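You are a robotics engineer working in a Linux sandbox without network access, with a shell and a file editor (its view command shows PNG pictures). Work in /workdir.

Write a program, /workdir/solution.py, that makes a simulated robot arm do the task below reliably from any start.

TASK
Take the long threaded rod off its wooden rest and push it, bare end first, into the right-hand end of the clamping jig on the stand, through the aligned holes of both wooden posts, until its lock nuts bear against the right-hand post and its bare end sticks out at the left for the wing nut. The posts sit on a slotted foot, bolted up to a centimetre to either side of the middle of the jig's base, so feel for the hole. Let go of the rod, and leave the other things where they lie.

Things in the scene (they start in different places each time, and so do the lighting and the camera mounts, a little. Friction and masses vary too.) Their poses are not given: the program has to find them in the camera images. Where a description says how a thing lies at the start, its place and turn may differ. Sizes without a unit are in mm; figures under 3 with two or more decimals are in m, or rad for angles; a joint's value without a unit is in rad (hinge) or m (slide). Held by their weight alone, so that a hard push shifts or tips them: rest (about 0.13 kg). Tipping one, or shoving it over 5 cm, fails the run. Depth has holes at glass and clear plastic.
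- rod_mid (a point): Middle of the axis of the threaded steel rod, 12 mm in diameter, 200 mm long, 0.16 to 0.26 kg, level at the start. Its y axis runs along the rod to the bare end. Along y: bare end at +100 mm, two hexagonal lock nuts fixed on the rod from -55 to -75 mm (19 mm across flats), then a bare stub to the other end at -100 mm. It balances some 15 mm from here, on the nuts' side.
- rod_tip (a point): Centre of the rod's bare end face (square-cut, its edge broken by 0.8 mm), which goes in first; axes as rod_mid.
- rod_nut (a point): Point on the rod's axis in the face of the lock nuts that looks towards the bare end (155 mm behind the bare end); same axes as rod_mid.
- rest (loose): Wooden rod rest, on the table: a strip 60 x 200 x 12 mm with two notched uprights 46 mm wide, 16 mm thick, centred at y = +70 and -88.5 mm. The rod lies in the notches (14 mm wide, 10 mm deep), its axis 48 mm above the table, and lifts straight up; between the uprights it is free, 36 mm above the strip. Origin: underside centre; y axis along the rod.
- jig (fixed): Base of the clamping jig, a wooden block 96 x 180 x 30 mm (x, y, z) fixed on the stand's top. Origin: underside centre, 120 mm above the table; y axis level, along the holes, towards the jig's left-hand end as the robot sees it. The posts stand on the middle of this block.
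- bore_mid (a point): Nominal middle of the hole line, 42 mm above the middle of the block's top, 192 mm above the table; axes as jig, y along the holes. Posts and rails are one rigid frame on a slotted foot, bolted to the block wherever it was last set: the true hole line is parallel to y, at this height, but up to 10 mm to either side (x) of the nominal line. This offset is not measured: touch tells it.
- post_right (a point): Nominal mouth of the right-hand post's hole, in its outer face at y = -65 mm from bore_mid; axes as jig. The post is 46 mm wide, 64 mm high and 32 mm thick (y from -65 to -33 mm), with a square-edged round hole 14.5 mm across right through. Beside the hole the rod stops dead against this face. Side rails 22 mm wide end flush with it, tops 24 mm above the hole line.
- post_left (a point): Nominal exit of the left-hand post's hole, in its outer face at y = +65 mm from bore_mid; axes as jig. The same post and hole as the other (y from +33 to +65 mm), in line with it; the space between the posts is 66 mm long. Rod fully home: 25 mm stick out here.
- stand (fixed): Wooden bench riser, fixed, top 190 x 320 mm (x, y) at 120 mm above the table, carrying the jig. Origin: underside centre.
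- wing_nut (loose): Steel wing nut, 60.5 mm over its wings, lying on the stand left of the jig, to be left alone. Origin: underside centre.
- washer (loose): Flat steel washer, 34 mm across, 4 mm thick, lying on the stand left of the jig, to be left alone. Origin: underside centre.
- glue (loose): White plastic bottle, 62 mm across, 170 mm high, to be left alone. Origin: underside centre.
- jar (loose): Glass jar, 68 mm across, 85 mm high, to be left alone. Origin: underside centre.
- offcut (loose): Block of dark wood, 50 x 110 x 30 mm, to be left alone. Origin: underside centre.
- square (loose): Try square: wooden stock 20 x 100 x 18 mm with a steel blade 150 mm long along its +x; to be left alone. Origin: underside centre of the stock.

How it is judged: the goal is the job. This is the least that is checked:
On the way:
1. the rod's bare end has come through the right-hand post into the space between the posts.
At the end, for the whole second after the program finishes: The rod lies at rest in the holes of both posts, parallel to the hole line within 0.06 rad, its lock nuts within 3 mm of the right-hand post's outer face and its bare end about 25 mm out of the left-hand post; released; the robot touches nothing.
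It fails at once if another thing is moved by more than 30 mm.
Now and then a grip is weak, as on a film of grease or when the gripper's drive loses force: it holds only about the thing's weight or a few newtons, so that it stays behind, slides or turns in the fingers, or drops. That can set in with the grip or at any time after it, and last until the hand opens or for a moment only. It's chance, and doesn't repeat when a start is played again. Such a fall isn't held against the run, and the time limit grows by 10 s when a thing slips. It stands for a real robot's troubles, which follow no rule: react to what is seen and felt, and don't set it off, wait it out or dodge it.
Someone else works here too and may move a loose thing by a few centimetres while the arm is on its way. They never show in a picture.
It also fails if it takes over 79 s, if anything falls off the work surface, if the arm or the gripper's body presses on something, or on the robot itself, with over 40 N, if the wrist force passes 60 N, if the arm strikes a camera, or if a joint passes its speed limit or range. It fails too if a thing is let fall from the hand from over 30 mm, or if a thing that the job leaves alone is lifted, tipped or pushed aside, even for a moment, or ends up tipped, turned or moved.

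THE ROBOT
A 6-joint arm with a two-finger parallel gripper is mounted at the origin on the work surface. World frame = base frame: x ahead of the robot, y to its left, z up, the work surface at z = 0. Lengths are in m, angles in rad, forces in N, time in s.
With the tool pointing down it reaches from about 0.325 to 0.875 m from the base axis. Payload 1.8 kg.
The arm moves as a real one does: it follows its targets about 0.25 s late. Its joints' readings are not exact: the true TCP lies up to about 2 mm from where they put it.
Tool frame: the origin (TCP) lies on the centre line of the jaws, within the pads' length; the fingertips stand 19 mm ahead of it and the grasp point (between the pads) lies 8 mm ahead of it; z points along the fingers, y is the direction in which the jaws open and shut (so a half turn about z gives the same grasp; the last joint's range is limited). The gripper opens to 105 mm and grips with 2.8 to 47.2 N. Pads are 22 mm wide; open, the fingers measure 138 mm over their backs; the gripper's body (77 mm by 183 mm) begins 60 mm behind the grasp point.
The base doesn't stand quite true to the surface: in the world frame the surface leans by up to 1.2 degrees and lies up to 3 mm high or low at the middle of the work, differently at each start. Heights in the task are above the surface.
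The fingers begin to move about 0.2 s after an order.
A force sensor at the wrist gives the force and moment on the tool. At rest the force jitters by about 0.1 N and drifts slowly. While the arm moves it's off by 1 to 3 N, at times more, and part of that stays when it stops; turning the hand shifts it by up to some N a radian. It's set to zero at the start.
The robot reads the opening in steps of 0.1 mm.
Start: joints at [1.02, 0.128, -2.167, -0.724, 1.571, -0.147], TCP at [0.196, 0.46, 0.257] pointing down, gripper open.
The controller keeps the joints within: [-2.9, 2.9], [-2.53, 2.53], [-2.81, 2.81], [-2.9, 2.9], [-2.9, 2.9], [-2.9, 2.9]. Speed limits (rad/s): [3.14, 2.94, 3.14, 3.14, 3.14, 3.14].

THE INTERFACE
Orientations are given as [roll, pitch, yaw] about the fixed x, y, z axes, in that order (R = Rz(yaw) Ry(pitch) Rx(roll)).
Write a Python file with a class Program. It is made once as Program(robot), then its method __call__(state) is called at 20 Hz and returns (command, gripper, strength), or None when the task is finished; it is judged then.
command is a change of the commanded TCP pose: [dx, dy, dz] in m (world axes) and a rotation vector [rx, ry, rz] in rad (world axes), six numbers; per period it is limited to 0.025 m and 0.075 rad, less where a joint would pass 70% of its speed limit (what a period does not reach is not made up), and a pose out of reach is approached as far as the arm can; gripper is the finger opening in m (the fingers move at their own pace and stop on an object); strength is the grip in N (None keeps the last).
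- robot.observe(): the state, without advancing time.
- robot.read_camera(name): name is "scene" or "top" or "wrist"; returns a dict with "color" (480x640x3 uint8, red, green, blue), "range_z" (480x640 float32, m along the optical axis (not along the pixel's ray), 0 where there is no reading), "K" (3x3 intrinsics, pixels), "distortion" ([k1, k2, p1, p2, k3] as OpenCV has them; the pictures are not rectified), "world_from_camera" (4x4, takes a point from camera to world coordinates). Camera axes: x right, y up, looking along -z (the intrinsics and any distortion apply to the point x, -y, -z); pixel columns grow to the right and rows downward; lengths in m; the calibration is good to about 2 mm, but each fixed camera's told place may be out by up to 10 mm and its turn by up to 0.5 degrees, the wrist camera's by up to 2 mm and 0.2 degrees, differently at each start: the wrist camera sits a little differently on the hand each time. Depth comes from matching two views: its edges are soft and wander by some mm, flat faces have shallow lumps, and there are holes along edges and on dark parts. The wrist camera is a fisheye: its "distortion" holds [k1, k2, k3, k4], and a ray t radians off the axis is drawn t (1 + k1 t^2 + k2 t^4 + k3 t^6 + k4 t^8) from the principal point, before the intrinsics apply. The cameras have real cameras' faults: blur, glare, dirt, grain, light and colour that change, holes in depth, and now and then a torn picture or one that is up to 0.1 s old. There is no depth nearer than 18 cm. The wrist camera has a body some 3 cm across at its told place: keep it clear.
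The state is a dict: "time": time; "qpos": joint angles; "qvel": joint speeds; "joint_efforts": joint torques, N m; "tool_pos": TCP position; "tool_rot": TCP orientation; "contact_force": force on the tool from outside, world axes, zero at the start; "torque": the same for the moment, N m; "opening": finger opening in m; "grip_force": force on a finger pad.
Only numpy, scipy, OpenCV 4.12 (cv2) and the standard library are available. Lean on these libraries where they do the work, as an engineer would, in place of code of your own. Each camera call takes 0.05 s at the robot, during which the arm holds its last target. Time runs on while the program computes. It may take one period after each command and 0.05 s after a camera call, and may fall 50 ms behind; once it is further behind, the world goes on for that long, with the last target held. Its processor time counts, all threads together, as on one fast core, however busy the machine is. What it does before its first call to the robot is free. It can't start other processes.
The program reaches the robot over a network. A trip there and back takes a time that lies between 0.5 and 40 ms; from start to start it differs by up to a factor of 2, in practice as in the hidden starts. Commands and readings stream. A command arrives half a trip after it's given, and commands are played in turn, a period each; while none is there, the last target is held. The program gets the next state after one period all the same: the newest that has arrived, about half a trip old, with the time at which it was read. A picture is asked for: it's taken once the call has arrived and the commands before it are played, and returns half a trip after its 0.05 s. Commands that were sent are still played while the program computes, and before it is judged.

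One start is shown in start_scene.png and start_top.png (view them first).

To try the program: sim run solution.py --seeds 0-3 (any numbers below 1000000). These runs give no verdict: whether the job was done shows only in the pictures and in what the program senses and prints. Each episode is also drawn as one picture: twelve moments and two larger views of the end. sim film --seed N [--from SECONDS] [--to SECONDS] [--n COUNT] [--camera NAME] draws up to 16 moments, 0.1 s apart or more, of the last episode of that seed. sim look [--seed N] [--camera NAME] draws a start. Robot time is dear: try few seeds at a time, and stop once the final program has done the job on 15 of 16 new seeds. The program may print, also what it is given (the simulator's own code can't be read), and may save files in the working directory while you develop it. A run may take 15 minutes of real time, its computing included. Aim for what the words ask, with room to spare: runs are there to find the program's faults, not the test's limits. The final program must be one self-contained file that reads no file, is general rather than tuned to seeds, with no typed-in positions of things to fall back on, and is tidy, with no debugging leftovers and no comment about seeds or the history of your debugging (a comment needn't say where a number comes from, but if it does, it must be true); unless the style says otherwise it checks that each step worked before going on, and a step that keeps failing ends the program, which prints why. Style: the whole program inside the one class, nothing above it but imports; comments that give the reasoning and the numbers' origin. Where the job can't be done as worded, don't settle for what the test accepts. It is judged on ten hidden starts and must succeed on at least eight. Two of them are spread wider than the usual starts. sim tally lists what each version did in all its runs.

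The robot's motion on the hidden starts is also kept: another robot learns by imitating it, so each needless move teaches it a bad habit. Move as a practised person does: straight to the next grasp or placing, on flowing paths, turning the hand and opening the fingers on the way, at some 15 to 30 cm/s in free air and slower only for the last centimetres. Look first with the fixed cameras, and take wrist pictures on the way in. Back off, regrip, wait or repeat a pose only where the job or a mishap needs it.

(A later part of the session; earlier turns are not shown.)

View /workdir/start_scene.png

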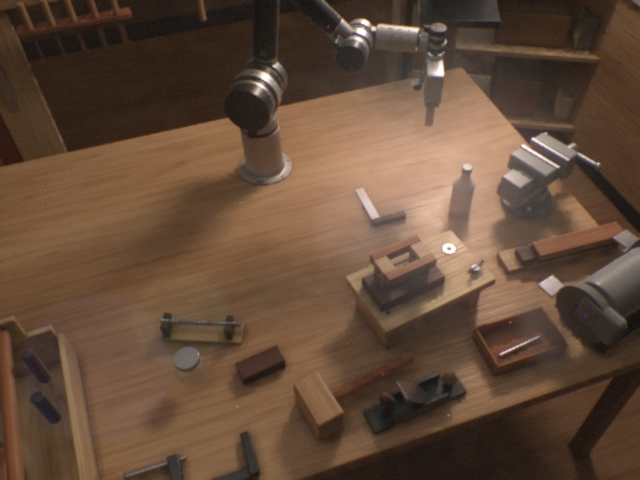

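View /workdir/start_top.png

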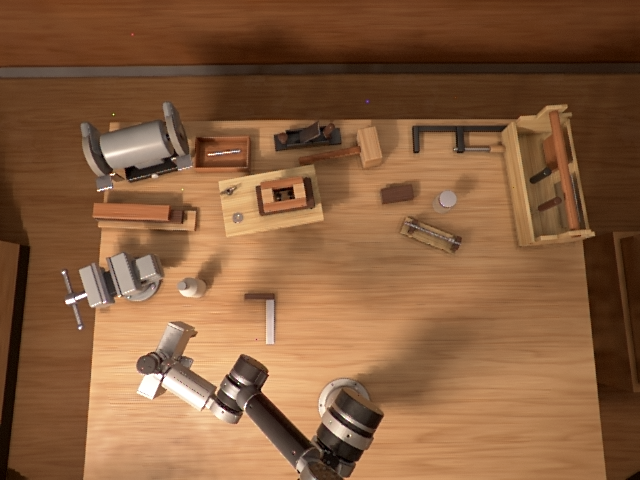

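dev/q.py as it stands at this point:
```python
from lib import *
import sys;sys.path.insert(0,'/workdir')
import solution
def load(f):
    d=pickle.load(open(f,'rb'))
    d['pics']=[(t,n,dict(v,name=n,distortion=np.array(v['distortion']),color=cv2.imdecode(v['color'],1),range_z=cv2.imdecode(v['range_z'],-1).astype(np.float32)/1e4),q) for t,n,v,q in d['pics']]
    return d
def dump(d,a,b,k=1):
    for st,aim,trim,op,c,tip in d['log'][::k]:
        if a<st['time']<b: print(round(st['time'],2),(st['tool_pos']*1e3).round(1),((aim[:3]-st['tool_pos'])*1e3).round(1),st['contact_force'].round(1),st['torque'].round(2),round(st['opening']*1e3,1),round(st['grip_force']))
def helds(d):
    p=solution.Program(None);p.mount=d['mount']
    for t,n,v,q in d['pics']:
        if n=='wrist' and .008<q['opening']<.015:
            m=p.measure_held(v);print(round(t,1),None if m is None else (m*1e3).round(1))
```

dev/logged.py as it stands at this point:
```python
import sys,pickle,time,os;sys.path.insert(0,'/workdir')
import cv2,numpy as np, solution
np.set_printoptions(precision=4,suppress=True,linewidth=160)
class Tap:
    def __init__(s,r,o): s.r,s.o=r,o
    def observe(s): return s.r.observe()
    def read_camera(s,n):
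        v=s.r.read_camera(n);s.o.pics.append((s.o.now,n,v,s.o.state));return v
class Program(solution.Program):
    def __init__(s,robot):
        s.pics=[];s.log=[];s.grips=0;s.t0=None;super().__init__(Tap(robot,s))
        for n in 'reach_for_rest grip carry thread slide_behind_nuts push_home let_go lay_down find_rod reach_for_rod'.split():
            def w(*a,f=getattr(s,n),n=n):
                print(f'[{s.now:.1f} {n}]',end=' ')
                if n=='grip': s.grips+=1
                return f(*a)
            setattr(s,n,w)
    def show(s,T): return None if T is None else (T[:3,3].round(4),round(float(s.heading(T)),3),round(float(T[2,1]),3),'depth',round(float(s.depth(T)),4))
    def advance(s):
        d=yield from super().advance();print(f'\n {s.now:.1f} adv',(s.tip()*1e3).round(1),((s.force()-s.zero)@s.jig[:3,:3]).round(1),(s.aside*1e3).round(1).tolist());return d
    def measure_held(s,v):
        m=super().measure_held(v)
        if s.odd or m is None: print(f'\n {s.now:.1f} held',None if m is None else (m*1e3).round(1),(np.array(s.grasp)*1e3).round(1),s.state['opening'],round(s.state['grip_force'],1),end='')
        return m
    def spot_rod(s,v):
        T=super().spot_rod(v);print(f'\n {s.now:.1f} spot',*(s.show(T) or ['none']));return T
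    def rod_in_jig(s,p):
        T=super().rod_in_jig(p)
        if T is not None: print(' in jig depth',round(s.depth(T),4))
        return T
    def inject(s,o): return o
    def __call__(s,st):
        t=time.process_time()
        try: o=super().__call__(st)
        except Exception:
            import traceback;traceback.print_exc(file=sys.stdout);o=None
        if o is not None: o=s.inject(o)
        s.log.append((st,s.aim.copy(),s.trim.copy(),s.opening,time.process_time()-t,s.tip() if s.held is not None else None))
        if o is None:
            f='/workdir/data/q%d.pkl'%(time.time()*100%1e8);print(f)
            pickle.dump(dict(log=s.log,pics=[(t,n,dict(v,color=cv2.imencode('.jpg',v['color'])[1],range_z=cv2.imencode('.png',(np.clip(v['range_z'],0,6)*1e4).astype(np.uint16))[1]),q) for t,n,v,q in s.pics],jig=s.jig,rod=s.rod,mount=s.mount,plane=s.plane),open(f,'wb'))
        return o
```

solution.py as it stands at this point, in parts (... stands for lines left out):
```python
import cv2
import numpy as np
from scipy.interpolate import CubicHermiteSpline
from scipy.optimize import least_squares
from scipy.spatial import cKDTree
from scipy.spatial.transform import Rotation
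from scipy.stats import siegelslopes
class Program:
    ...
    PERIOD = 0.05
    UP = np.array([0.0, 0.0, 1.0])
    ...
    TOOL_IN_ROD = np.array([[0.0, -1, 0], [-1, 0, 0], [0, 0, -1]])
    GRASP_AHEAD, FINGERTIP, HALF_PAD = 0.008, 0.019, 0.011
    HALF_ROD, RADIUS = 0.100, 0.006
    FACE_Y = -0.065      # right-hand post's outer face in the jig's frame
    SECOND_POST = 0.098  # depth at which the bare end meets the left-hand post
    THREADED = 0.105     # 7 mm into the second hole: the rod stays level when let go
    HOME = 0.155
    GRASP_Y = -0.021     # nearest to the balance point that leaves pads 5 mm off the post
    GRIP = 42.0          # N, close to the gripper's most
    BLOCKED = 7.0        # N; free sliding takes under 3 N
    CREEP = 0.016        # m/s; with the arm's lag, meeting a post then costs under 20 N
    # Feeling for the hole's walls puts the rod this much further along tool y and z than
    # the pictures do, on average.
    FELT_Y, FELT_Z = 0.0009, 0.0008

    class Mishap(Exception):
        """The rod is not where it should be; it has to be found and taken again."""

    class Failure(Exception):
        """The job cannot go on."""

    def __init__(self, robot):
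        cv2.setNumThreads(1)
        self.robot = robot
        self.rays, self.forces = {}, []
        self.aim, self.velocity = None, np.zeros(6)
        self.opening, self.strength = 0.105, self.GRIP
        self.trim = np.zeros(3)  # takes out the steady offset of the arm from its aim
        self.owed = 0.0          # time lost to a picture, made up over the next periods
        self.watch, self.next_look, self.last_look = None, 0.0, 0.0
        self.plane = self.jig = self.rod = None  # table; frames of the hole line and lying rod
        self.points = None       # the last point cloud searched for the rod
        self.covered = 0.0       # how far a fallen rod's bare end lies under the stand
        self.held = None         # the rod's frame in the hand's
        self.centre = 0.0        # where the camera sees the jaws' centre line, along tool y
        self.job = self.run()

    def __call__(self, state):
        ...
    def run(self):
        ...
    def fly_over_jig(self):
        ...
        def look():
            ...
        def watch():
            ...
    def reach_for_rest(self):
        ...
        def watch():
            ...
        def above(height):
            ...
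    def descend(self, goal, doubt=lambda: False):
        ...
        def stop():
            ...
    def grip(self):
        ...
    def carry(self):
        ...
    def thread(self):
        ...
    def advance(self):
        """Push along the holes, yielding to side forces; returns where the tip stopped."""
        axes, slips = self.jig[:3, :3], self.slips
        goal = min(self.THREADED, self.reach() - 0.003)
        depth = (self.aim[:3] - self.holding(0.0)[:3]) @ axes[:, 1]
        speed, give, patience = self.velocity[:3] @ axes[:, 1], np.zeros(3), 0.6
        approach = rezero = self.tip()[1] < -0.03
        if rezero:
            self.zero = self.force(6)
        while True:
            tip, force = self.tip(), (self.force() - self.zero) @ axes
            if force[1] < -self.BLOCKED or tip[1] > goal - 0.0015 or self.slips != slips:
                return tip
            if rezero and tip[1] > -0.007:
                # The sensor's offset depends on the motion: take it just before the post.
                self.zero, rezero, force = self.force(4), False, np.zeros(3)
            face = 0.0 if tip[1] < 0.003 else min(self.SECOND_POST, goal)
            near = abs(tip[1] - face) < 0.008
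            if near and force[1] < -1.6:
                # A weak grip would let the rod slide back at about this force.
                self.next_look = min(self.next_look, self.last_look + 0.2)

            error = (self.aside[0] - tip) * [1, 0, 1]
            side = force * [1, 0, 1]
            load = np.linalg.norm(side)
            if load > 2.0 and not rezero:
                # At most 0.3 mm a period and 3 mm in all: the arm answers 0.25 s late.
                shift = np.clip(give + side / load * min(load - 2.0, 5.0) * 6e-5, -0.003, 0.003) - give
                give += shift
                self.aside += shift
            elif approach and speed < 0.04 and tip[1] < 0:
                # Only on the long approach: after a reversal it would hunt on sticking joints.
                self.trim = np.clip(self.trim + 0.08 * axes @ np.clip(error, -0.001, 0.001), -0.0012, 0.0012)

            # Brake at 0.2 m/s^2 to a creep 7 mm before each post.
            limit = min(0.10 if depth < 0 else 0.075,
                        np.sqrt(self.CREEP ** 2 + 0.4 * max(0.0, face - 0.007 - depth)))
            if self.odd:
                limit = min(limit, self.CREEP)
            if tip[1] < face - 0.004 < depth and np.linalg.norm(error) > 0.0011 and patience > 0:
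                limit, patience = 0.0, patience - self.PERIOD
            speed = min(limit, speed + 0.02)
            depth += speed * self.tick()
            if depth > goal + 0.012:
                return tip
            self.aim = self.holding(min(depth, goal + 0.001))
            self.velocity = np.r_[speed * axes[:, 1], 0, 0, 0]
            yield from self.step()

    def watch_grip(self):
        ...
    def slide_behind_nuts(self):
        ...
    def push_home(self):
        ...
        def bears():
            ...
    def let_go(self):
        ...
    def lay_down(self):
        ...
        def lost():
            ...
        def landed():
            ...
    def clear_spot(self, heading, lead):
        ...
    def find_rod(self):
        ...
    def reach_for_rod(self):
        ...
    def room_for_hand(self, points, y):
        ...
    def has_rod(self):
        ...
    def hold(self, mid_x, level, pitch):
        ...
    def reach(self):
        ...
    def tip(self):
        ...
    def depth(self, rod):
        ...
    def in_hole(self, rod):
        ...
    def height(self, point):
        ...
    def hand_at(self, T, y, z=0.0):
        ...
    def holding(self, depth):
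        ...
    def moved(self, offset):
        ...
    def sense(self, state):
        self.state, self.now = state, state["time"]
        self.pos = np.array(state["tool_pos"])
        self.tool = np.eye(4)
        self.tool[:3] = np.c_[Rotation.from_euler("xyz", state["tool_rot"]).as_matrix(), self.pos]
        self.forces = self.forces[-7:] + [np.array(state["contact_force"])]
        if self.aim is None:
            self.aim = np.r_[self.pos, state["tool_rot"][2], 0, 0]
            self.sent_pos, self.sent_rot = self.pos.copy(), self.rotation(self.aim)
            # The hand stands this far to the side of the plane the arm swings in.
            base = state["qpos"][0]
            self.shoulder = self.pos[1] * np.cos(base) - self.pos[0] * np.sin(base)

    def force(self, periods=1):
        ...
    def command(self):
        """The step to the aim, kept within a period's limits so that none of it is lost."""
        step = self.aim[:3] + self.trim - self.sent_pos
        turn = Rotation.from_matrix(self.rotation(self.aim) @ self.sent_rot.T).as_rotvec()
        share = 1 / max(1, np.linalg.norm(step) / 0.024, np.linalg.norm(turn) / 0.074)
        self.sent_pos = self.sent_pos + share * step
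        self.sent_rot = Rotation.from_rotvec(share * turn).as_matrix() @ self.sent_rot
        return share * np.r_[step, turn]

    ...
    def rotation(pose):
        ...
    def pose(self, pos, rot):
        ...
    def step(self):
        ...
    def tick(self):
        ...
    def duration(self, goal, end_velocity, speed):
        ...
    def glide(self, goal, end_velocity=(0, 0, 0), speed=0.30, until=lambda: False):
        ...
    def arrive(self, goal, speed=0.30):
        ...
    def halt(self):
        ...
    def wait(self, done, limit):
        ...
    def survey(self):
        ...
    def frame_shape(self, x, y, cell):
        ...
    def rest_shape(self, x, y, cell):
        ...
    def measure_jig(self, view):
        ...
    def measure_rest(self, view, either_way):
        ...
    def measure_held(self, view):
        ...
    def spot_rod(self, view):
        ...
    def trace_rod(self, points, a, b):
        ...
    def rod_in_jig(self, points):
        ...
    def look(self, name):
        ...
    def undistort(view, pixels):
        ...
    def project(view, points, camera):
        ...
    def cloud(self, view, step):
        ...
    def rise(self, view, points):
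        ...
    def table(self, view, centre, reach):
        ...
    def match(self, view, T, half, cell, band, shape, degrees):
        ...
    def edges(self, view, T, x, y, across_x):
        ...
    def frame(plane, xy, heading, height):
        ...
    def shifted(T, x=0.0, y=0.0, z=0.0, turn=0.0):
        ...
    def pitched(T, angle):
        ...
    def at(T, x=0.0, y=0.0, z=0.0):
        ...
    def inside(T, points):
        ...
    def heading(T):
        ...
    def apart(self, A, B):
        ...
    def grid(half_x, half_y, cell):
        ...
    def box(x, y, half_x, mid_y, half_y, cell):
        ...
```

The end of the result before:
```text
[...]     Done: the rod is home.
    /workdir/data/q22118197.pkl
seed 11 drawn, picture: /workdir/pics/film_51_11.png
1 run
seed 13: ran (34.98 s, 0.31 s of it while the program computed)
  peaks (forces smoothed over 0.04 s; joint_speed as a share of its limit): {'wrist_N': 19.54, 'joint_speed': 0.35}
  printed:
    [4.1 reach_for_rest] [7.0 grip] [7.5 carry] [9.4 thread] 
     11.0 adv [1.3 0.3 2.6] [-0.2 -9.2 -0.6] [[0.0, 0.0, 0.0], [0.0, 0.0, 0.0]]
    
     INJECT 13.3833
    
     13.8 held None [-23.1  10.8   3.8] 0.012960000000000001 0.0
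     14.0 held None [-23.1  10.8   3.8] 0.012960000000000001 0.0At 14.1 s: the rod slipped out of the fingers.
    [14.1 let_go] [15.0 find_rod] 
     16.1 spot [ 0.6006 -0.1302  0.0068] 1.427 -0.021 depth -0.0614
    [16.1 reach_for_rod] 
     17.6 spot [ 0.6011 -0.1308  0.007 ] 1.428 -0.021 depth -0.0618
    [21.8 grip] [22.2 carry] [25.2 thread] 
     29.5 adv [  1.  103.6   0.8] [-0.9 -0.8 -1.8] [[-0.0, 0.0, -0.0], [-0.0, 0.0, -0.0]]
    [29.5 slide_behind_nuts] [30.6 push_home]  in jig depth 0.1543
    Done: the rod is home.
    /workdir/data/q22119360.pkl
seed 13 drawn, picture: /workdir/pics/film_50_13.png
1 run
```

```bash
cd /workdir/dev; python3 - <<'E'
from q import *
d=load('../data/q22119360.pkl')
for st,aim,trim,op,c,tip in d['log']:
    if 8.6<st['time']<11.1: print(round(st['time'],2),(tip*1e3).round(1),((aim[:3]-st['tool_pos'])*1e3).round(1),(trim*1e3).round(1),st['contact_force'].round(1),st['qpos'].round(4),st['joint_efforts'].round(1))
print()
for f in sorted(glob.glob('../data/q*.pkl')):
    d=pickle.load(open(f,'rb'));T=np.array([l[5] for l in d['log'] if l[5] is not None])*1e3
    o=[]
    for y in(-15,-8,-4,-2,20,50,80,94,97):
        i=np.argmax(T[:,1]>y);o.append(T[i][[0,2]].round(1).tolist() if T[i,1]>y else None)
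    print(f[-12:],o)
E
```

```text
8.62 [ -55.9 -284.9  -32.7] [26.6 83.4 24.3] [0. 0. 0.] [ 3.7  0.6 -1.8] [-0.7179  0.5693 -1.847  -0.8326  1.5666  0.7322] [ 18.4 -50.7   3.3  -1.   -0.3   0.9]
8.67 [ -52.2 -272.1  -27.5] [26.9 85.8 21.1] [0. 0. 0.] [ 5.2  1.  -1.6] [-0.7002  0.5533 -1.8545 -0.8245  1.5666  0.7723] [ 17.5 -46.3   3.2  -0.9  -0.3   0.9]
8.72 [ -48.3 -258.6  -22.7] [28.9 94.1 18.6] [0. 0. 0.] [ 3.4 -0.2 -1.1] [-0.6814  0.5381 -1.8619 -0.8175  1.5665  0.8148] [ 17.2 -43.4   3.3  -0.9  -0.3   0.9]
8.84 [ -38.3 -223.6  -13.4] [24.6 82.3 10.9] [0. 0. 0.] [ 3.7  0.4 -1.8] [-0.6309  0.5061 -1.8797 -0.8037  1.5667  0.9257] [ 11.2 -38.2   4.3  -1.   -0.3   0.9]
8.89 [ -35.1 -211.2  -10.7] [24.7 83.5  9. ] [0. 0. 0.] [ 3.2  0.1 -1.4] [-0.6125  0.4964 -1.8853 -0.7998  1.5666  0.9627] [  9.1 -36.    4.5  -1.   -0.3   0.9]
8.94 [ -32.  -200.5   -8.6] [25.2 85.6  7.6] [0. 0. 0.] [ 2.4 -0.1 -3.1] [-0.5965  0.4887 -1.89   -0.7969  1.5665  0.9988] [ 17.9 -40.9   3.7  -0.9  -0.2   0.9]
8.99 [ -28.3 -188.8   -7.2] [25.2 86.2  6.7] [0. 0. 0.] [ 1.8 -2.  -2.2] [-0.5789  0.4822 -1.8944 -0.7939  1.5665  1.0405] [ 22.  -44.6   3.8  -0.9  -0.2   0.9]
9.04 [ -24.4 -175.2   -5.8] [24.3 84.   5.7] [0. 0. 0.] [ 4.4 -0.4 -2.6] [-0.5582  0.4759 -1.899  -0.7911  1.5666  1.0858] [ 19.2 -44.2   4.3  -1.   -0.2   0.9]
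9.09 [ -20.5 -161.    -4.5] [22.8 80.2  4.6] [0. 0. 0.] [ 3.4 -0.8 -2.3] [-0.536   0.4699 -1.9031 -0.7885  1.5666  1.1315] [ 16.2 -42.3   4.6  -1.   -0.1   0.9]
9.14 [ -16.7 -146.9   -3.2] [20.9 75.3  3.3] [0. 0. 0.] [ 3.8 -1.3 -1.8] [-0.5137  0.4646 -1.9064 -0.7864  1.5666  1.176 ] [ 14.5 -40.5   4.6  -1.   -0.    0.9]
9.19 [ -13.1 -133.4   -2.1] [19.5 72.6  2.2] [0. 0. 0.] [ 3.5  0.6 -2.2] [-0.492   0.4602 -1.9089 -0.7846  1.5666  1.2183] [ 13.6 -39.6   4.6  -1.    0.    0.9]
9.31 [  -6.4 -105.3   -0.4] [13.3 53.4  0.4] [0. 0. 0.] [ 3.5  0.7 -2.3] [-0.4464  0.4535 -1.9126 -0.7813  1.5666  1.3042] [  9.8 -40.    4.7  -1.    0.2   0.8]
9.36 [ -4.5 -95.6  -0.1] [11.9 49.   0.1] [0. 0. 0.] [ 3.6  0.2 -2.2] [-0.4306  0.4519 -1.9135 -0.7803  1.5667  1.3317] [  8.1 -40.5   4.7  -1.1   0.2   0.8]
9.41 [ -2.9 -87.7   0. ] [10.9 46.4 -0. ] [0. 0. 0.] [ 3.8  1.  -2.2] [-0.4176  0.4509 -1.9141 -0.7796  1.5666  1.3548] [ 12.2 -41.3   4.7  -1.1   0.3   0.8]
9.46 [ -1.6 -80.5   0.1] [10.2 44.3 -0.2] [0. 0. 0.] [ 4.3 -0.2 -1.4] [-0.4057  0.4502 -1.9145 -0.7791  1.5666  1.3754] [ 13.5 -42.1   4.6  -1.    0.3   0.8]
9.51 [ -0.6 -73.4   0.1] [ 9.5 42.3 -0.2] [0. 0. 0.] [ 4.3 -0.7 -2.4] [-0.394   0.4498 -1.9148 -0.7787  1.5666  1.3933] [ 12.7 -42.4   4.7  -1.1   0.4   0.8]
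9.56 [  0.1 -66.7   0.1] [ 9.  40.5 -0.2] [0. 0. 0.] [ 4.  -0.1 -2.2] [-0.3828  0.4494 -1.9151 -0.7784  1.5666  1.409 ] [ 13.3 -42.6   4.7  -1.    0.5   0.8]
9.61 [  0.5 -60.    0.1] [ 8.4 38.3 -0.2] [0. 0. 0.] [ 3.9 -0.4 -1.4] [-0.3718  0.4491 -1.9153 -0.7778  1.5666  1.423 ] [ 14.  -42.9   4.7  -1.    0.8   0.8]
9.66 [  0.7 -53.3   0.1] [ 8.1 37.3 -0.2] [0. 0. 0.] [ 3.7 -0.1 -2.5] [-0.3607  0.4488 -1.9153 -0.7771  1.5666  1.4354] [ 13.5 -42.8   4.9  -1.1   1.    0.7]
9.78 [  0.5 -37.9   0.3] [ 5.8 26.6 -0.3] [0. 0. 0.] [ 4.4  0.6 -1.5] [-0.3357  0.4481 -1.9153 -0.7759  1.5682  1.4595] [ 10.7 -42.3   5.9  -1.1   0.9   0.7]
9.82 [  0.2 -32.4   0.3] [ 5.2 23.2 -0.3] [0. 0. 0.] [ 3.7  0.8 -1.7] [-0.3266  0.448  -1.9153 -0.7755  1.5686  1.4672] [  9.6 -42.3   6.5  -1.1   0.8   0.7]
9.88 [  0.  -27.9   0.2] [ 4.7 20.3 -0.3] [0. 0. 0.] [ 4.5 -0.3 -1.8] [-0.3193  0.448  -1.9153 -0.7751  1.5688  1.4741] [ 11.8 -42.2   7.3  -1.    0.9   0.7]
9.93 [ -0.2 -23.7   0.2] [ 4.1 17.  -0.2] [ 0. -0. -0.] [ 3.9 -0.4 -1.8] [-0.3124  0.448  -1.9153 -0.7748  1.5691  1.4808] [ 12.5 -41.6   8.4  -1.1   0.9   0.7]
9.97 [ -0.4 -19.7   0.1] [ 3.6 13.8 -0.1] [ 0. -0. -0.] [ 4.2 -0.1 -2. ] [-0.3057  0.448  -1.9153 -0.7744  1.5694  1.4873] [ 11.5 -40.9   9.7  -1.1   0.9   0.7]
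10.03 [ -0.7 -15.9   0. ] [ 3.2 10.8 -0. ] [ 0.1 -0.  -0. ] [ 3.7  0.3 -2.2] [-0.2996  0.448  -1.9153 -0.774   1.5696  1.493 ] [ 10.7 -40.1  10.9  -1.1   0.9   0.7]
10.07 [ -0.9 -12.7   0. ] [ 2.8  8.5 -0. ] [ 0.2 -0.  -0. ] [ 3.8  0.3 -1.9] [-0.2944  0.4479 -1.9153 -0.7738  1.5698  1.4977] [ 10.2 -39.3  12.3  -1.1   0.9   0.7]
10.12 [ -1.1 -10.3  -0.1] [2.4 6.1 0.1] [ 0.3 -0.1 -0. ] [ 4.   0.  -1.9] [-0.2903  0.448  -1.9153 -0.7735  1.5699  1.5016] [ 10.2 -38.4  13.7  -1.1   0.9   0.7]
10.25 [-1.4 -6.3 -0.2] [1.9 2.1 0.2] [ 0.3 -0.1 -0. ] [ 4.4  0.2 -2. ] [-0.2837  0.448  -1.9152 -0.7731  1.5701  1.5083] [ 10.6 -35.6  17.6  -1.1   0.9   0.7]
10.3 [-1.5 -5.3 -0.2] [1.7 1.1 0.2] [ 0.4 -0.1 -0. ] [ 3.8 -0.1 -2. ] [-0.2821  0.448  -1.9153 -0.7729  1.5702  1.5101] [ 10.6 -34.5  19.2  -1.1   0.9   0.7]
10.35 [-1.6 -4.6 -0.2] [1.7 0.4 0.2] [ 0.5 -0.1  0. ] [ 3.8 -0.2 -1.9] [-0.2809  0.4479 -1.9153 -0.7728  1.5702  1.5112] [ 10.7 -33.2  20.9  -1.1   0.9   0.7]
10.4 [-1.6 -4.1 -0.3] [ 1.6 -0.1  0.2] [ 0.6 -0.1  0. ] [ 4.  -0.1 -2.1] [-0.2802  0.448  -1.9153 -0.7726  1.5702  1.5121] [ 10.8 -31.9  22.6  -1.1   0.9   0.7]
10.45 [-1.7 -3.8 -0.3] [1.8 0.4 0.3] [ 0.6 -0.1  0.1] [ 3.6 -0.1 -2.4] [-0.2797  0.448  -1.9152 -0.7725  1.5703  1.5126] [ 11.  -30.5  23.5  -1.1   0.9   0.7]
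10.5 [-1.2 -3.7  0.2] [ 1.4  1.2 -0.2] [ 0.7 -0.2  0. ] [ 3.9 -0.2 -1.6] [-0.2794  0.448  -1.914  -0.7722  1.5703  1.5131] [ 11.1 -29.   22.3  -1.1   0.9   0.7]
10.55 [-0.5 -3.6  0.8] [ 1.   2.  -0.8] [ 0.8 -0.2 -0. ] [ 3.7 -0.3 -1.6] [-0.2792  0.4479 -1.9125 -0.7722  1.5703  1.5134] [ 11.3 -27.5  21.8  -1.1   0.9   0.7]
10.6 [-0.  -3.6  1.3] [ 0.8  3.2 -1.3] [ 0.8 -0.2 -0.1] [ 4.1 -0.6 -2.1] [-0.2791  0.448  -1.9114 -0.7721  1.5703  1.5137] [ 11.7 -25.7  21.8  -1.    0.9   0.7]
10.72 [ 0.7 -2.8  2. ] [ 0.2  3.8 -2. ] [ 0.7 -0.2 -0.2] [ 4.2 -0.1 -2.3] [-0.2777  0.448  -1.9097 -0.7721  1.5703  1.5151] [ 11.6 -20.9  21.9  -0.7   1.    0.7]
10.77 [ 0.8 -2.2  2.2] [ 0.1  4.1 -2.3] [ 0.6 -0.1 -0.3] [ 4.1 -0.1 -2.6] [-0.2768  0.448  -1.9091 -0.7722  1.5703  1.5159] [ 11.3 -18.9  21.9  -0.6   1.    0.7]
10.82 [ 1.  -1.7  2.4] [ 0.   4.4 -2.4] [ 0.6 -0.1 -0.3] [ 4.  -0.  -2.4] [-0.276   0.448  -1.9087 -0.7722  1.5703  1.5168] [ 11.8 -16.6  21.9  -0.6   1.    0.7]
10.87 [ 1.1 -1.1  2.6] [-0.   4.6 -2.6] [ 0.5 -0.1 -0.4] [ 4.  -0.3 -2.1] [-0.2749  0.448  -1.9084 -0.7722  1.5703  1.5178] [ 11.9 -14.2  22.   -0.5   1.    0.7]
10.92 [ 1.2 -0.4  2.7] [-0.1  4.7 -2.7] [ 0.4 -0.1 -0.5] [ 4.1 -0.2 -1.8] [-0.2737  0.448  -1.9081 -0.7722  1.5703  1.519 ] [ 11.8 -11.7  21.9  -0.5   1.1   0.7]
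10.97 [1.2 0.1 2.6] [-0.   5.  -2.7] [ 0.4 -0.1 -0.5] [ 2.6 -6.2 -2.4] [-0.2727  0.448  -1.908  -0.7722  1.5696  1.5203] [14.2 -9.2 21.9 -0.5  1.1  0.7]
11.02 [1.3 0.3 2.6] [-0.6  2.7 -2.8] [ 0.4 -0.1 -0.5] [ 1.8 -8.7 -2.6] [-0.2722  0.448  -1.9079 -0.7722  1.5692  1.5216] [17.  -7.7 22.  -0.5  1.2  0.7]

21964699.pkl [[0.3, 0.0], [0.4, 1.1], [0.3, 1.0], [0.2, 0.8], [0.1, 0.4], [0.1, 0.4], [-0.0, 0.4], [0.1, 0.2], [0.0, 0.1]]
21974095.pkl [[-0.1, 0.9], [0.3, 0.9], [0.8, 1.2], [0.8, 1.1], [2.4, 4.2], [2.3, 4.2], [2.2, 4.2], [2.2, 4.5], [2.1, 4.4]]
21977948.pkl [[0.3, 1.0], [0.2, 0.8], [0.1, 0.6], [0.1, 0.4], [0.0, 0.1], [0.0, 0.0], [0.7, 0.8], [-0.1, 0.3], [-0.1, 0.3]]
21988975.pkl [[0.3, 1.0], [0.2, 0.9], [0.2, 0.6], [0.1, 0.4], None, None, None, None, None]
21989064.pkl [[0.1, 1.5], [0.5, 1.4], [0.2, 0.6], [0.1, 0.4], None, None, None, None, None]
21989117.pkl [[1.0, 1.8], [0.8, 1.6], [0.2, 0.9], [-0.0, 0.4], None, None, None, None, None]
21991762.pkl [[-0.7, 0.4], [-1.2, 0.3], [-1.3, 0.3], [-1.0, 0.7], None, None, None, None, None]
21992967.pkl [[0.6, 0.5], [0.4, 1.0], [0.3, 0.9], [0.2, 0.8], None, None, None, None, None]
21993262.pkl [[0.6, 1.9], [0.3, 1.2], [0.1, 0.7], [0.1, 0.4], None, None, None, None, None]
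21995361.pkl [[-0.4, 0.5], [-0.2, 0.6], [0.2, 0.6], [0.3, 0.5], None, None, None, None, None]
22001522.pkl [[0.2, 1.2], [0.1, 0.9], [0.1, 0.5], None, None, None, None, None, None]
22018173.pkl [[0.2, 1.2], [0.1, 1.0], [0.1, 0.4], [-0.0, 0.2], [0.5, 0.4], [0.2, 0.1], [0.0, 0.0], [0.1, 0.1], [0.1, 0.1]]
22024540.pkl [[0.0, 0.7], [0.2, 0.8], [0.3, 0.7], [0.3, 0.5], [0.2, 0.3], [0.2, 0.3], [0.2, 0.3], [0.5, -0.8], [-0.9, 1.9]]
22034128.pkl [[5.1, 1.0], [5.3, 0.9], [5.3, 0.7], [5.3, 0.5], [0.1, 0.2], [0.0, -0.1], [0.0, -0.1], [0.0, -0.1], [-0.0, -0.0]]
22090400.pkl [[0.4, 1.0], [0.3, 0.7], [0.2, 0.5], [0.3, 0.5], [-2.2, 1.3], [-2.1, 1.4], [-2.2, 1.2], [-2.1, 0.9], [-1.9, 0.8]]
22103536.pkl [[0.4, 1.0], [0.3, 0.7], [0.2, 0.5], [0.3, 0.5], [-2.0, -1.2], [-1.9, -1.2], [-2.0, -1.2], [-2.1, -1.2], [-2.0, -1.2]]
22105745.pkl [[0.7, 1.6], [0.9, 1.8], [0.3, 0.9], [-0.4, -0.1], [-3.7, 0.2], [-3.7, 0.2], [-3.9, 0.1], [-4.0, 0.2], [-3.9, 0.2]]
22117159.pkl [[0.0, 1.3], [0.2, 1.2], [0.4, 0.2], [0.5, 0.1], [-0.1, -1.6], [-0.5, -0.8], [-0.9, 0.6], [-0.1, 1.8], [-0.2, -0.1]]
22118197.pkl [[0.2, 1.7], [0.4, 1.4], [0.3, 0.8], [0.1, 0.1], [-0.1, -0.2], [-0.2, -0.2], [-0.3, -0.3], [-0.1, -0.0], [-0.1, -0.1]]
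22119360.pkl [[-0.9, 0.0], [-1.4, -0.2], [-1.7, -0.3], [1.0, 2.4], [2.4, 1.2], [1.1, 0.9], [1.0, 0.9], [1.0, 0.8], [1.0, 0.8]]
```

```bash
cd /workdir/dev; python3 - <<'E'
from q import *
for f in sorted(glob.glob('../data/q*.pkl')):
    d=pickle.load(open(f,'rb'));L=d['log'];E=[]
    for i in range(12,len(L)):
        a=np.array([l[1][:3]+l[2] for l in L[i-11:i+1]])
        if np.ptp(a[:,2])<.0015 and np.ptp(a,axis=0).max()<.02 and L[i][5] is not None: E.append(L[i][0]['tool_pos']-a[-6])
    print(f[-12:],L[0][0]['tool_pos'],L[0][0]['tool_rot'],len(E),(np.median(E,0)*1e3).round(1) if E else None)
E
```

```text
21964699.pkl [0.1962 0.4593 0.2566] [-3.1412  0.0021  1.167 ] 30 [ 0.3 -0.5  0.9]
21974095.pkl [0.1962 0.4594 0.2566] [-3.1413  0.0021  1.1671] 338 [ 0.3 -0.5  0.9]
21977948.pkl [0.1962 0.4593 0.2566] [-3.1413  0.0021  1.167 ] 32 [0.2 0.1 0.9]
21988975.pkl [0.1962 0.4593 0.2566] [-3.1413  0.0021  1.167 ] 123 [0.3 0.5 0.9]
21989064.pkl [0.1961 0.4593 0.2566] [-3.1413  0.0021  1.167 ] 135 [0.3 0.2 0.9]
21989117.pkl [0.1962 0.4594 0.2566] [-3.1413  0.0021  1.1671] 143 [0.3 0.4 0.9]
21991762.pkl [0.1962 0.4593 0.2566] [-3.1413  0.0021  1.167 ] 10 [-1.2  0.4  0.5]
21992967.pkl [0.1962 0.4593 0.2565] [-3.1412  0.0022  1.167 ] 121 [0.3 0.4 0.9]
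21993262.pkl [0.1962 0.4593 0.2566] [-3.1413  0.0022  1.167 ] 136 [0.3 0.4 0.9]
21995361.pkl [0.1962 0.4594 0.2566] [-3.1413  0.0021  1.167 ] 130 [0.3 0.4 0.9]
22001522.pkl [0.1962 0.4593 0.2566] [-3.1413  0.0021  1.167 ] 3 [0.5 1.6 0.7]
22018173.pkl [0.1962 0.4593 0.2566] [-3.1413  0.0021  1.167 ] 27 [ 0.1 -0.1  0.9]
22024540.pkl [0.1961 0.4593 0.2566] [-3.1412  0.0022  1.167 ] 66 [-0.7  0.9  0.8]
22034128.pkl [0.1961 0.4594 0.2566] [-3.1413  0.0021  1.167 ] 43 [ 0.4 -0.1  0.9]
22090400.pkl [0.1962 0.4593 0.2566] [-3.1413  0.0021  1.167 ] 325 [ 0.4 -0.3  0.9]
22103536.pkl [0.1962 0.4593 0.2566] [-3.1413  0.0021  1.167 ] 329 [0.4 0.1 1. ]
22105745.pkl [0.1962 0.4593 0.2566] [-3.1412  0.0022  1.167 ] 377 [0.3 0.1 0.9]
22117159.pkl [0.1962 0.4593 0.2566] [-3.1412  0.0022  1.167 ] 40 [ 0.5 -0.1  1.3]
22118197.pkl [0.1961 0.4593 0.2566] [-3.1413  0.0021  1.167 ] 39 [ 0.2 -0.5  1. ]
22119360.pkl [0.1962 0.4593 0.2566] [-3.1413  0.0021  1.167 ] 91 [0.1 0.2 0.8]
```

```bash
cd /workdir; python3 - <<'E'
s=open('solution.py').read()
def rep(a,b):
    global s
    assert s.count(a)==1,(s.count(a),a)
    s=s.replace(a,b)
def between(a,b,new):
    global s
    i=s.index(a);j=s.index(b,i);s=s[:i]+new+s[j:]
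rep("        self.trim = np.zeros(3)  # takes out the steady offset of the arm from its aim\n","")
rep("self.aim[:3] + self.trim - self.sent_pos","self.aim[:3] - self.sent_pos")
rep("self.sent_pos, self.sent_rot = self.pos.copy(), self.rotation(self.aim)","self.sent_pos, self.sent_rot = self.pos + self.SAG, self.rotation(self.aim)")
rep("    FELT_Y, FELT_Z = 0.0009, 0.0008\n","""    FELT_Y, FELT_Z = 0.0009, 0.0008
    # The first reading sags short of the controller's target by this much, as measured.
    SAG = np.array([0.0003, 0.0004, 0.0009])
""")
between("            elif approach and speed","\n            # Brake at","")
rep("approach = rezero = self.tip()[1] < -0.03","rezero = self.tip()[1] < -0.03")
rep("            error = (self.aside[0] - tip) * [1, 0, 1]\n","")
rep("speed, give, patience = self.velocity[:3] @ axes[:, 1], np.zeros(3), 0.6","speed, give = self.velocity[:3] @ axes[:, 1], np.zeros(3)\n        patience, errors = 1.5, []")
between("            if tip[1] < face - 0.004 < depth","            speed = min(limit","""            # A joint that reverses sticks for up to 1.5 s and pulls the tip off the line.
            errors = errors[-2:] + [np.linalg.norm((self.aside[0] - tip)[[0, 2]])]
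            if (max(errors) > 0.0011 and load < 2.0 and patience > 0
                    and tip[1] < face - 0.002 and depth > face - 0.005):
                limit, patience = 0.0, patience - self.PERIOD
""")
open('solution.py','w').write(s)
E
sed -i 's/s.trim.copy()/np.zeros(3)/' dev/logged.py
python3 -m pyflakes solution.py 2>/dev/null; awk 'length>120' solution.py; sim run solution.py --seeds 100-107 | grep -v drawn
```

```text
seed 100: ran (18.11 s, 0.06 s of it while the program computed)
  peaks (forces smoothed over 0.04 s; joint_speed as a share of its limit): {'wrist_N': 20.01, 'joint_speed': 0.37}
  printed:
    Done: the rod is home.
seed 101: ran (20.0 s)
  peaks (forces smoothed over 0.04 s; joint_speed as a share of its limit): {'wrist_N': 20.02, 'joint_speed': 0.38}
  printed:
    At 10.2 s: the rod has shifted in the fingers; allowing for it.
    Done: the rod is home.
seed 102: ran (18.62 s, 0.05 s of it while the program computed)
  peaks (forces smoothed over 0.04 s; joint_speed as a share of its limit): {'wrist_N': 22.49, 'joint_speed': 0.38}
  printed:
    Done: the rod is home.
seed 103: ran (18.06 s, 0.07 s of it while the program computed)
  peaks (forces smoothed over 0.04 s; joint_speed as a share of its limit): {'wrist_N': 22.31, 'joint_speed': 0.38}
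  printed:
    Done: the rod is home.
seed 104: ran (18.5 s)
  peaks (forces smoothed over 0.04 s; joint_speed as a share of its limit): {'wrist_N': 19.01, 'joint_speed': 0.35}
  printed:
    Done: the rod is home.
seed 105: ran (19.82 s)
  peaks (forces smoothed over 0.04 s; joint_speed as a share of its limit): {'wrist_N': 21.6, 'joint_speed': 0.39}
  printed:
    Done: the rod is home.
seed 106: ran (18.62 s)
  peaks (forces smoothed over 0.04 s; joint_speed as a share of its limit): {'wrist_N': 19.14, 'joint_speed': 0.36}
  printed:
    Done: the rod is home.
seed 107: ran (19.22 s)
  peaks (forces smoothed over 0.04 s; joint_speed as a share of its limit): {'wrist_N': 19.38, 'joint_speed': 0.37}
  printed:
    Done: the rod is home.
8 run
```

```bash
cd /workdir; sim run solution.py --seeds 108-115 | grep -v drawn; sim tally | tail -4; python3 - <<'E'
import cv2,glob,numpy as np,os
ims=[]
for s in range(100,116):
    f=sorted(glob.glob(f'pics/film_*_{s}.png'),key=os.path.getmtime)
    if not f: continue
    im=cv2.imread(f[-1]);a=im[675:,:600][130:300,210:410];b=im[675:,600:][130:300,180:380]
    ims.append(cv2.resize(np.hstack([a,b]),None,fx=1.2,fy=1.2))
while len(ims)%4: ims.append(ims[0]*0)
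cv2.imwrite('dev/m.png',np.vstack([np.hstack(ims[i:i+4]) for i in range(0,len(ims),4)]))
E
```

View /workdir/dev/m.png

```text
seed 108: ran (18.44 s, 0.05 s of it while the program computed)
  peaks (forces smoothed over 0.04 s; joint_speed as a share of its limit): {'wrist_N': 16.64, 'joint_speed': 0.33}
  printed:
    Done: the rod is home.
seed 109: ran (18.55 s)
  peaks (forces smoothed over 0.04 s; joint_speed as a share of its limit): {'wrist_N': 20.28, 'joint_speed': 0.37}
  printed:
    Done: the rod is home.
seed 110: ran (24.87 s, 0.18 s of it while the program computed)
  peaks (forces smoothed over 0.04 s; joint_speed as a share of its limit): {'wrist_N': 17.2, 'joint_speed': 0.37}
  printed:
    At 7.7 s: the rod slipped out of the fingers.
    Done: the rod is home.
seed 111: ran (18.23 s, 0.06 s of it while the program computed)
  peaks (forces smoothed over 0.04 s; joint_speed as a share of its limit): {'wrist_N': 20.59, 'joint_speed': 0.35}
  printed:
    Done: the rod is home.
seed 112: ran (18.32 s)
  peaks (forces smoothed over 0.04 s; joint_speed as a share of its limit): {'wrist_N': 21.63, 'joint_speed': 0.39}
  printed:
    Done: the rod is home.
seed 113: ran (19.36 s, 0.06 s of it while the program computed)
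  peaks (forces smoothed over 0.04 s; joint_speed as a share of its limit): {'wrist_N': 20.19, 'joint_speed': 0.35}
  printed:
    Done: the rod is home.
seed 114: ran (19.94 s)
  peaks (forces smoothed over 0.04 s; joint_speed as a share of its limit): {'wrist_N': 17.62, 'joint_speed': 0.36}
  printed:
    At 8.6 s: the rod has shifted in the fingers; allowing for it.
    Done: the rod is home.
seed 115: ran (17.01 s)
  peaks (forces smoothed over 0.04 s; joint_speed as a share of its limit): {'wrist_N': 20.87, 'joint_speed': 0.35}
  printed:
    Done: the rod is home.
8 run
version 18, dev/stay.py: 1 runs, on seeds 10; peak wrist force 17 N, highest fall 0 mm, largest shift of a thing to be left alone 6 mm
version 19, dev/dropface.py: 1 runs, on seeds 11; peak wrist force 22 N, highest fall 57 mm, largest shift of a thing to be left alone 0 mm
version 20, dev/dropin.py: 1 runs, on seeds 13; peak wrist force 20 N, highest fall 65 mm, largest shift of a thing to be left alone 0 mm
version 21, solution.py as it stands: 16 runs, on seeds 100-115; peak wrist force 22 N, highest fall 1 mm, largest shift of a thing to be left alone 3 mm
```

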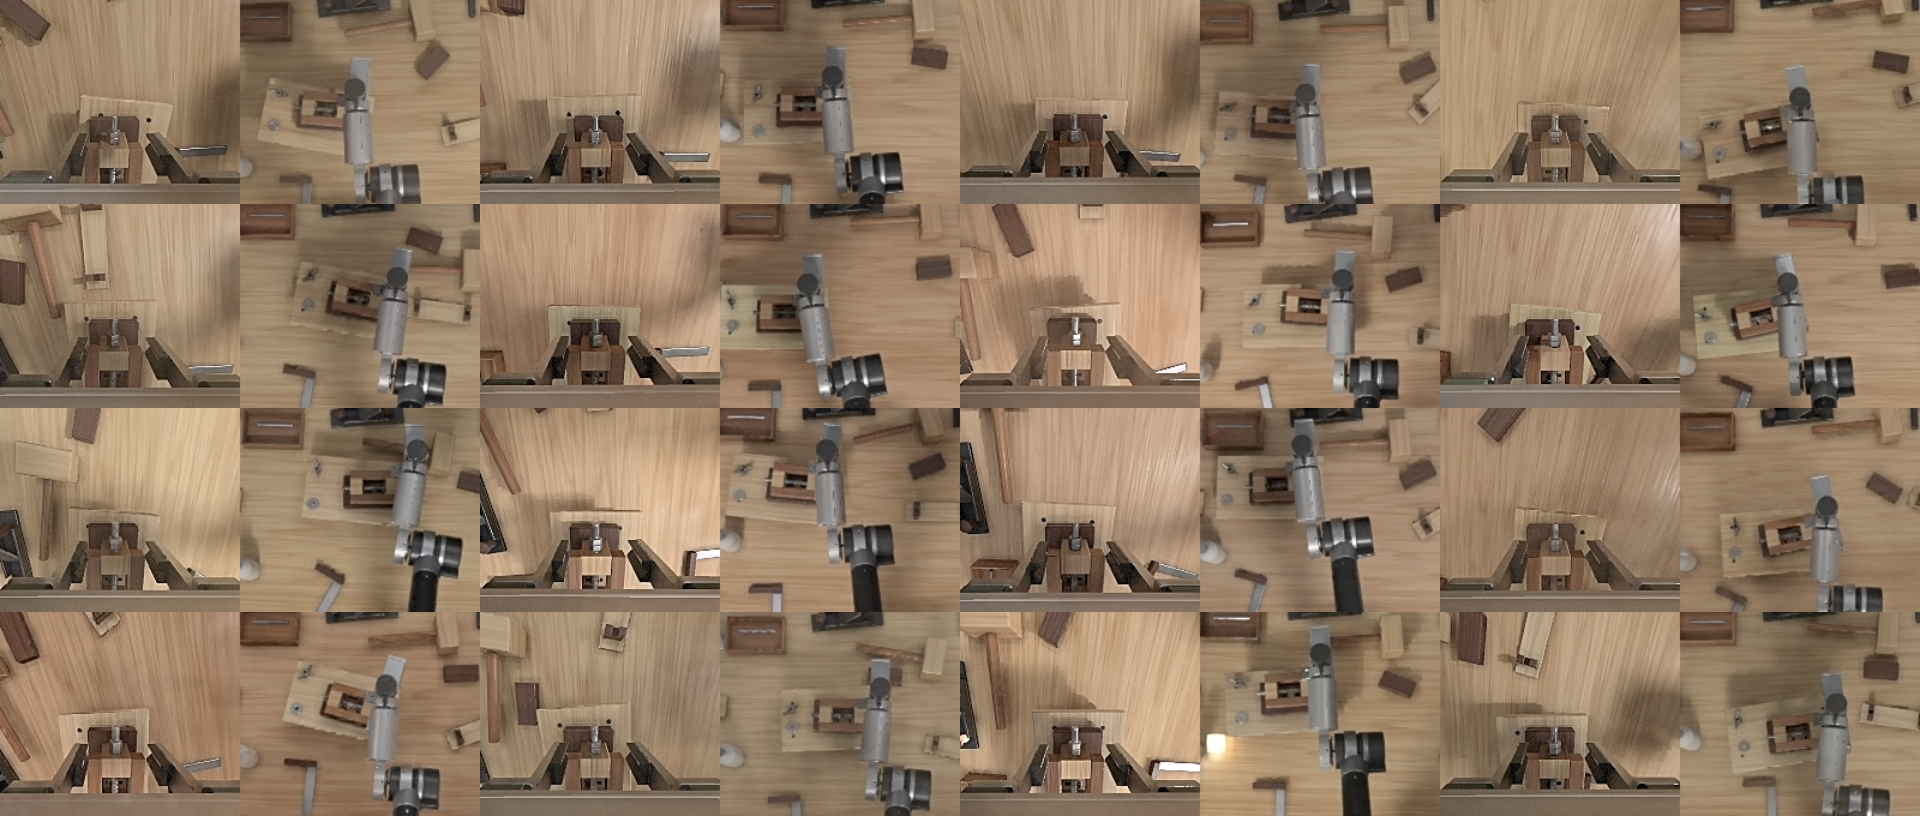

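```bash
cd /workdir && python3 -c "import ast;t=ast.parse(open('solution.py').read());print([type(n).__name__ for n in t.body])"; wc -l solution.py; sim tally | tail -30
```

```text
['Import', 'Import', 'ImportFrom', 'ImportFrom', 'ImportFrom', 'ImportFrom', 'ImportFrom', 'ClassDef']
1055 solution.py
versions 1-9: 32 runs
version 10, dev/weakhole.py: 1 runs, on seeds 6; peak wrist force 19 N, highest fall 0 mm, largest shift of a thing to be left alone 0 mm
version 11, dev/probe.py: 8 runs, on seeds 5,7,11-16; peak wrist force 48 N, highest fall 1 mm, largest shift of a thing to be left alone 2 mm
version 12, dev/stop1.py: 1 runs, on seeds 12; peak wrist force 4 N, highest fall 0 mm, largest shift of a thing to be left alone 0 mm
version 13, dev/logged.py: 1 runs, on seeds 12; peak wrist force 18 N, highest fall 0 mm, largest shift of a thing to be left alone 0 mm
version 14, dev/hang.py: 1 runs, on seeds 8; peak wrist force 26 N, highest fall 0 mm, largest shift of a thing to be left alone 2 mm
version 15, dev/weakmiss.py: 1 runs, on seeds 9; peak wrist force 20 N, highest fall 0 mm, largest shift of a thing to be left alone 0 mm
version 16, dev/shove.py: 1 runs, on seeds 1; peak wrist force 22 N, highest fall 1 mm, largest shift of a thing to be left alone 4 mm
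version 17, dev/shove.py: 2 runs, on seeds 1; peak wrist force 21 N, highest fall 0 mm, largest shift of a thing to be left alone 3 mm
version 18, dev/stay.py: 1 runs, on seeds 10; peak wrist force 17 N, highest fall 0 mm, largest shift of a thing to be left alone 6 mm
version 19, dev/dropface.py: 1 runs, on seeds 11; peak wrist force 22 N, highest fall 57 mm, largest shift of a thing to be left alone 0 mm
version 20, dev/dropin.py: 1 runs, on seeds 13; peak wrist force 20 N, highest fall 65 mm, largest shift of a thing to be left alone 0 mm
version 21, solution.py as it stands: 16 runs, on seeds 100-115; peak wrist force 22 N, highest fall 1 mm, largest shift of a thing to be left alone 3 mm
```

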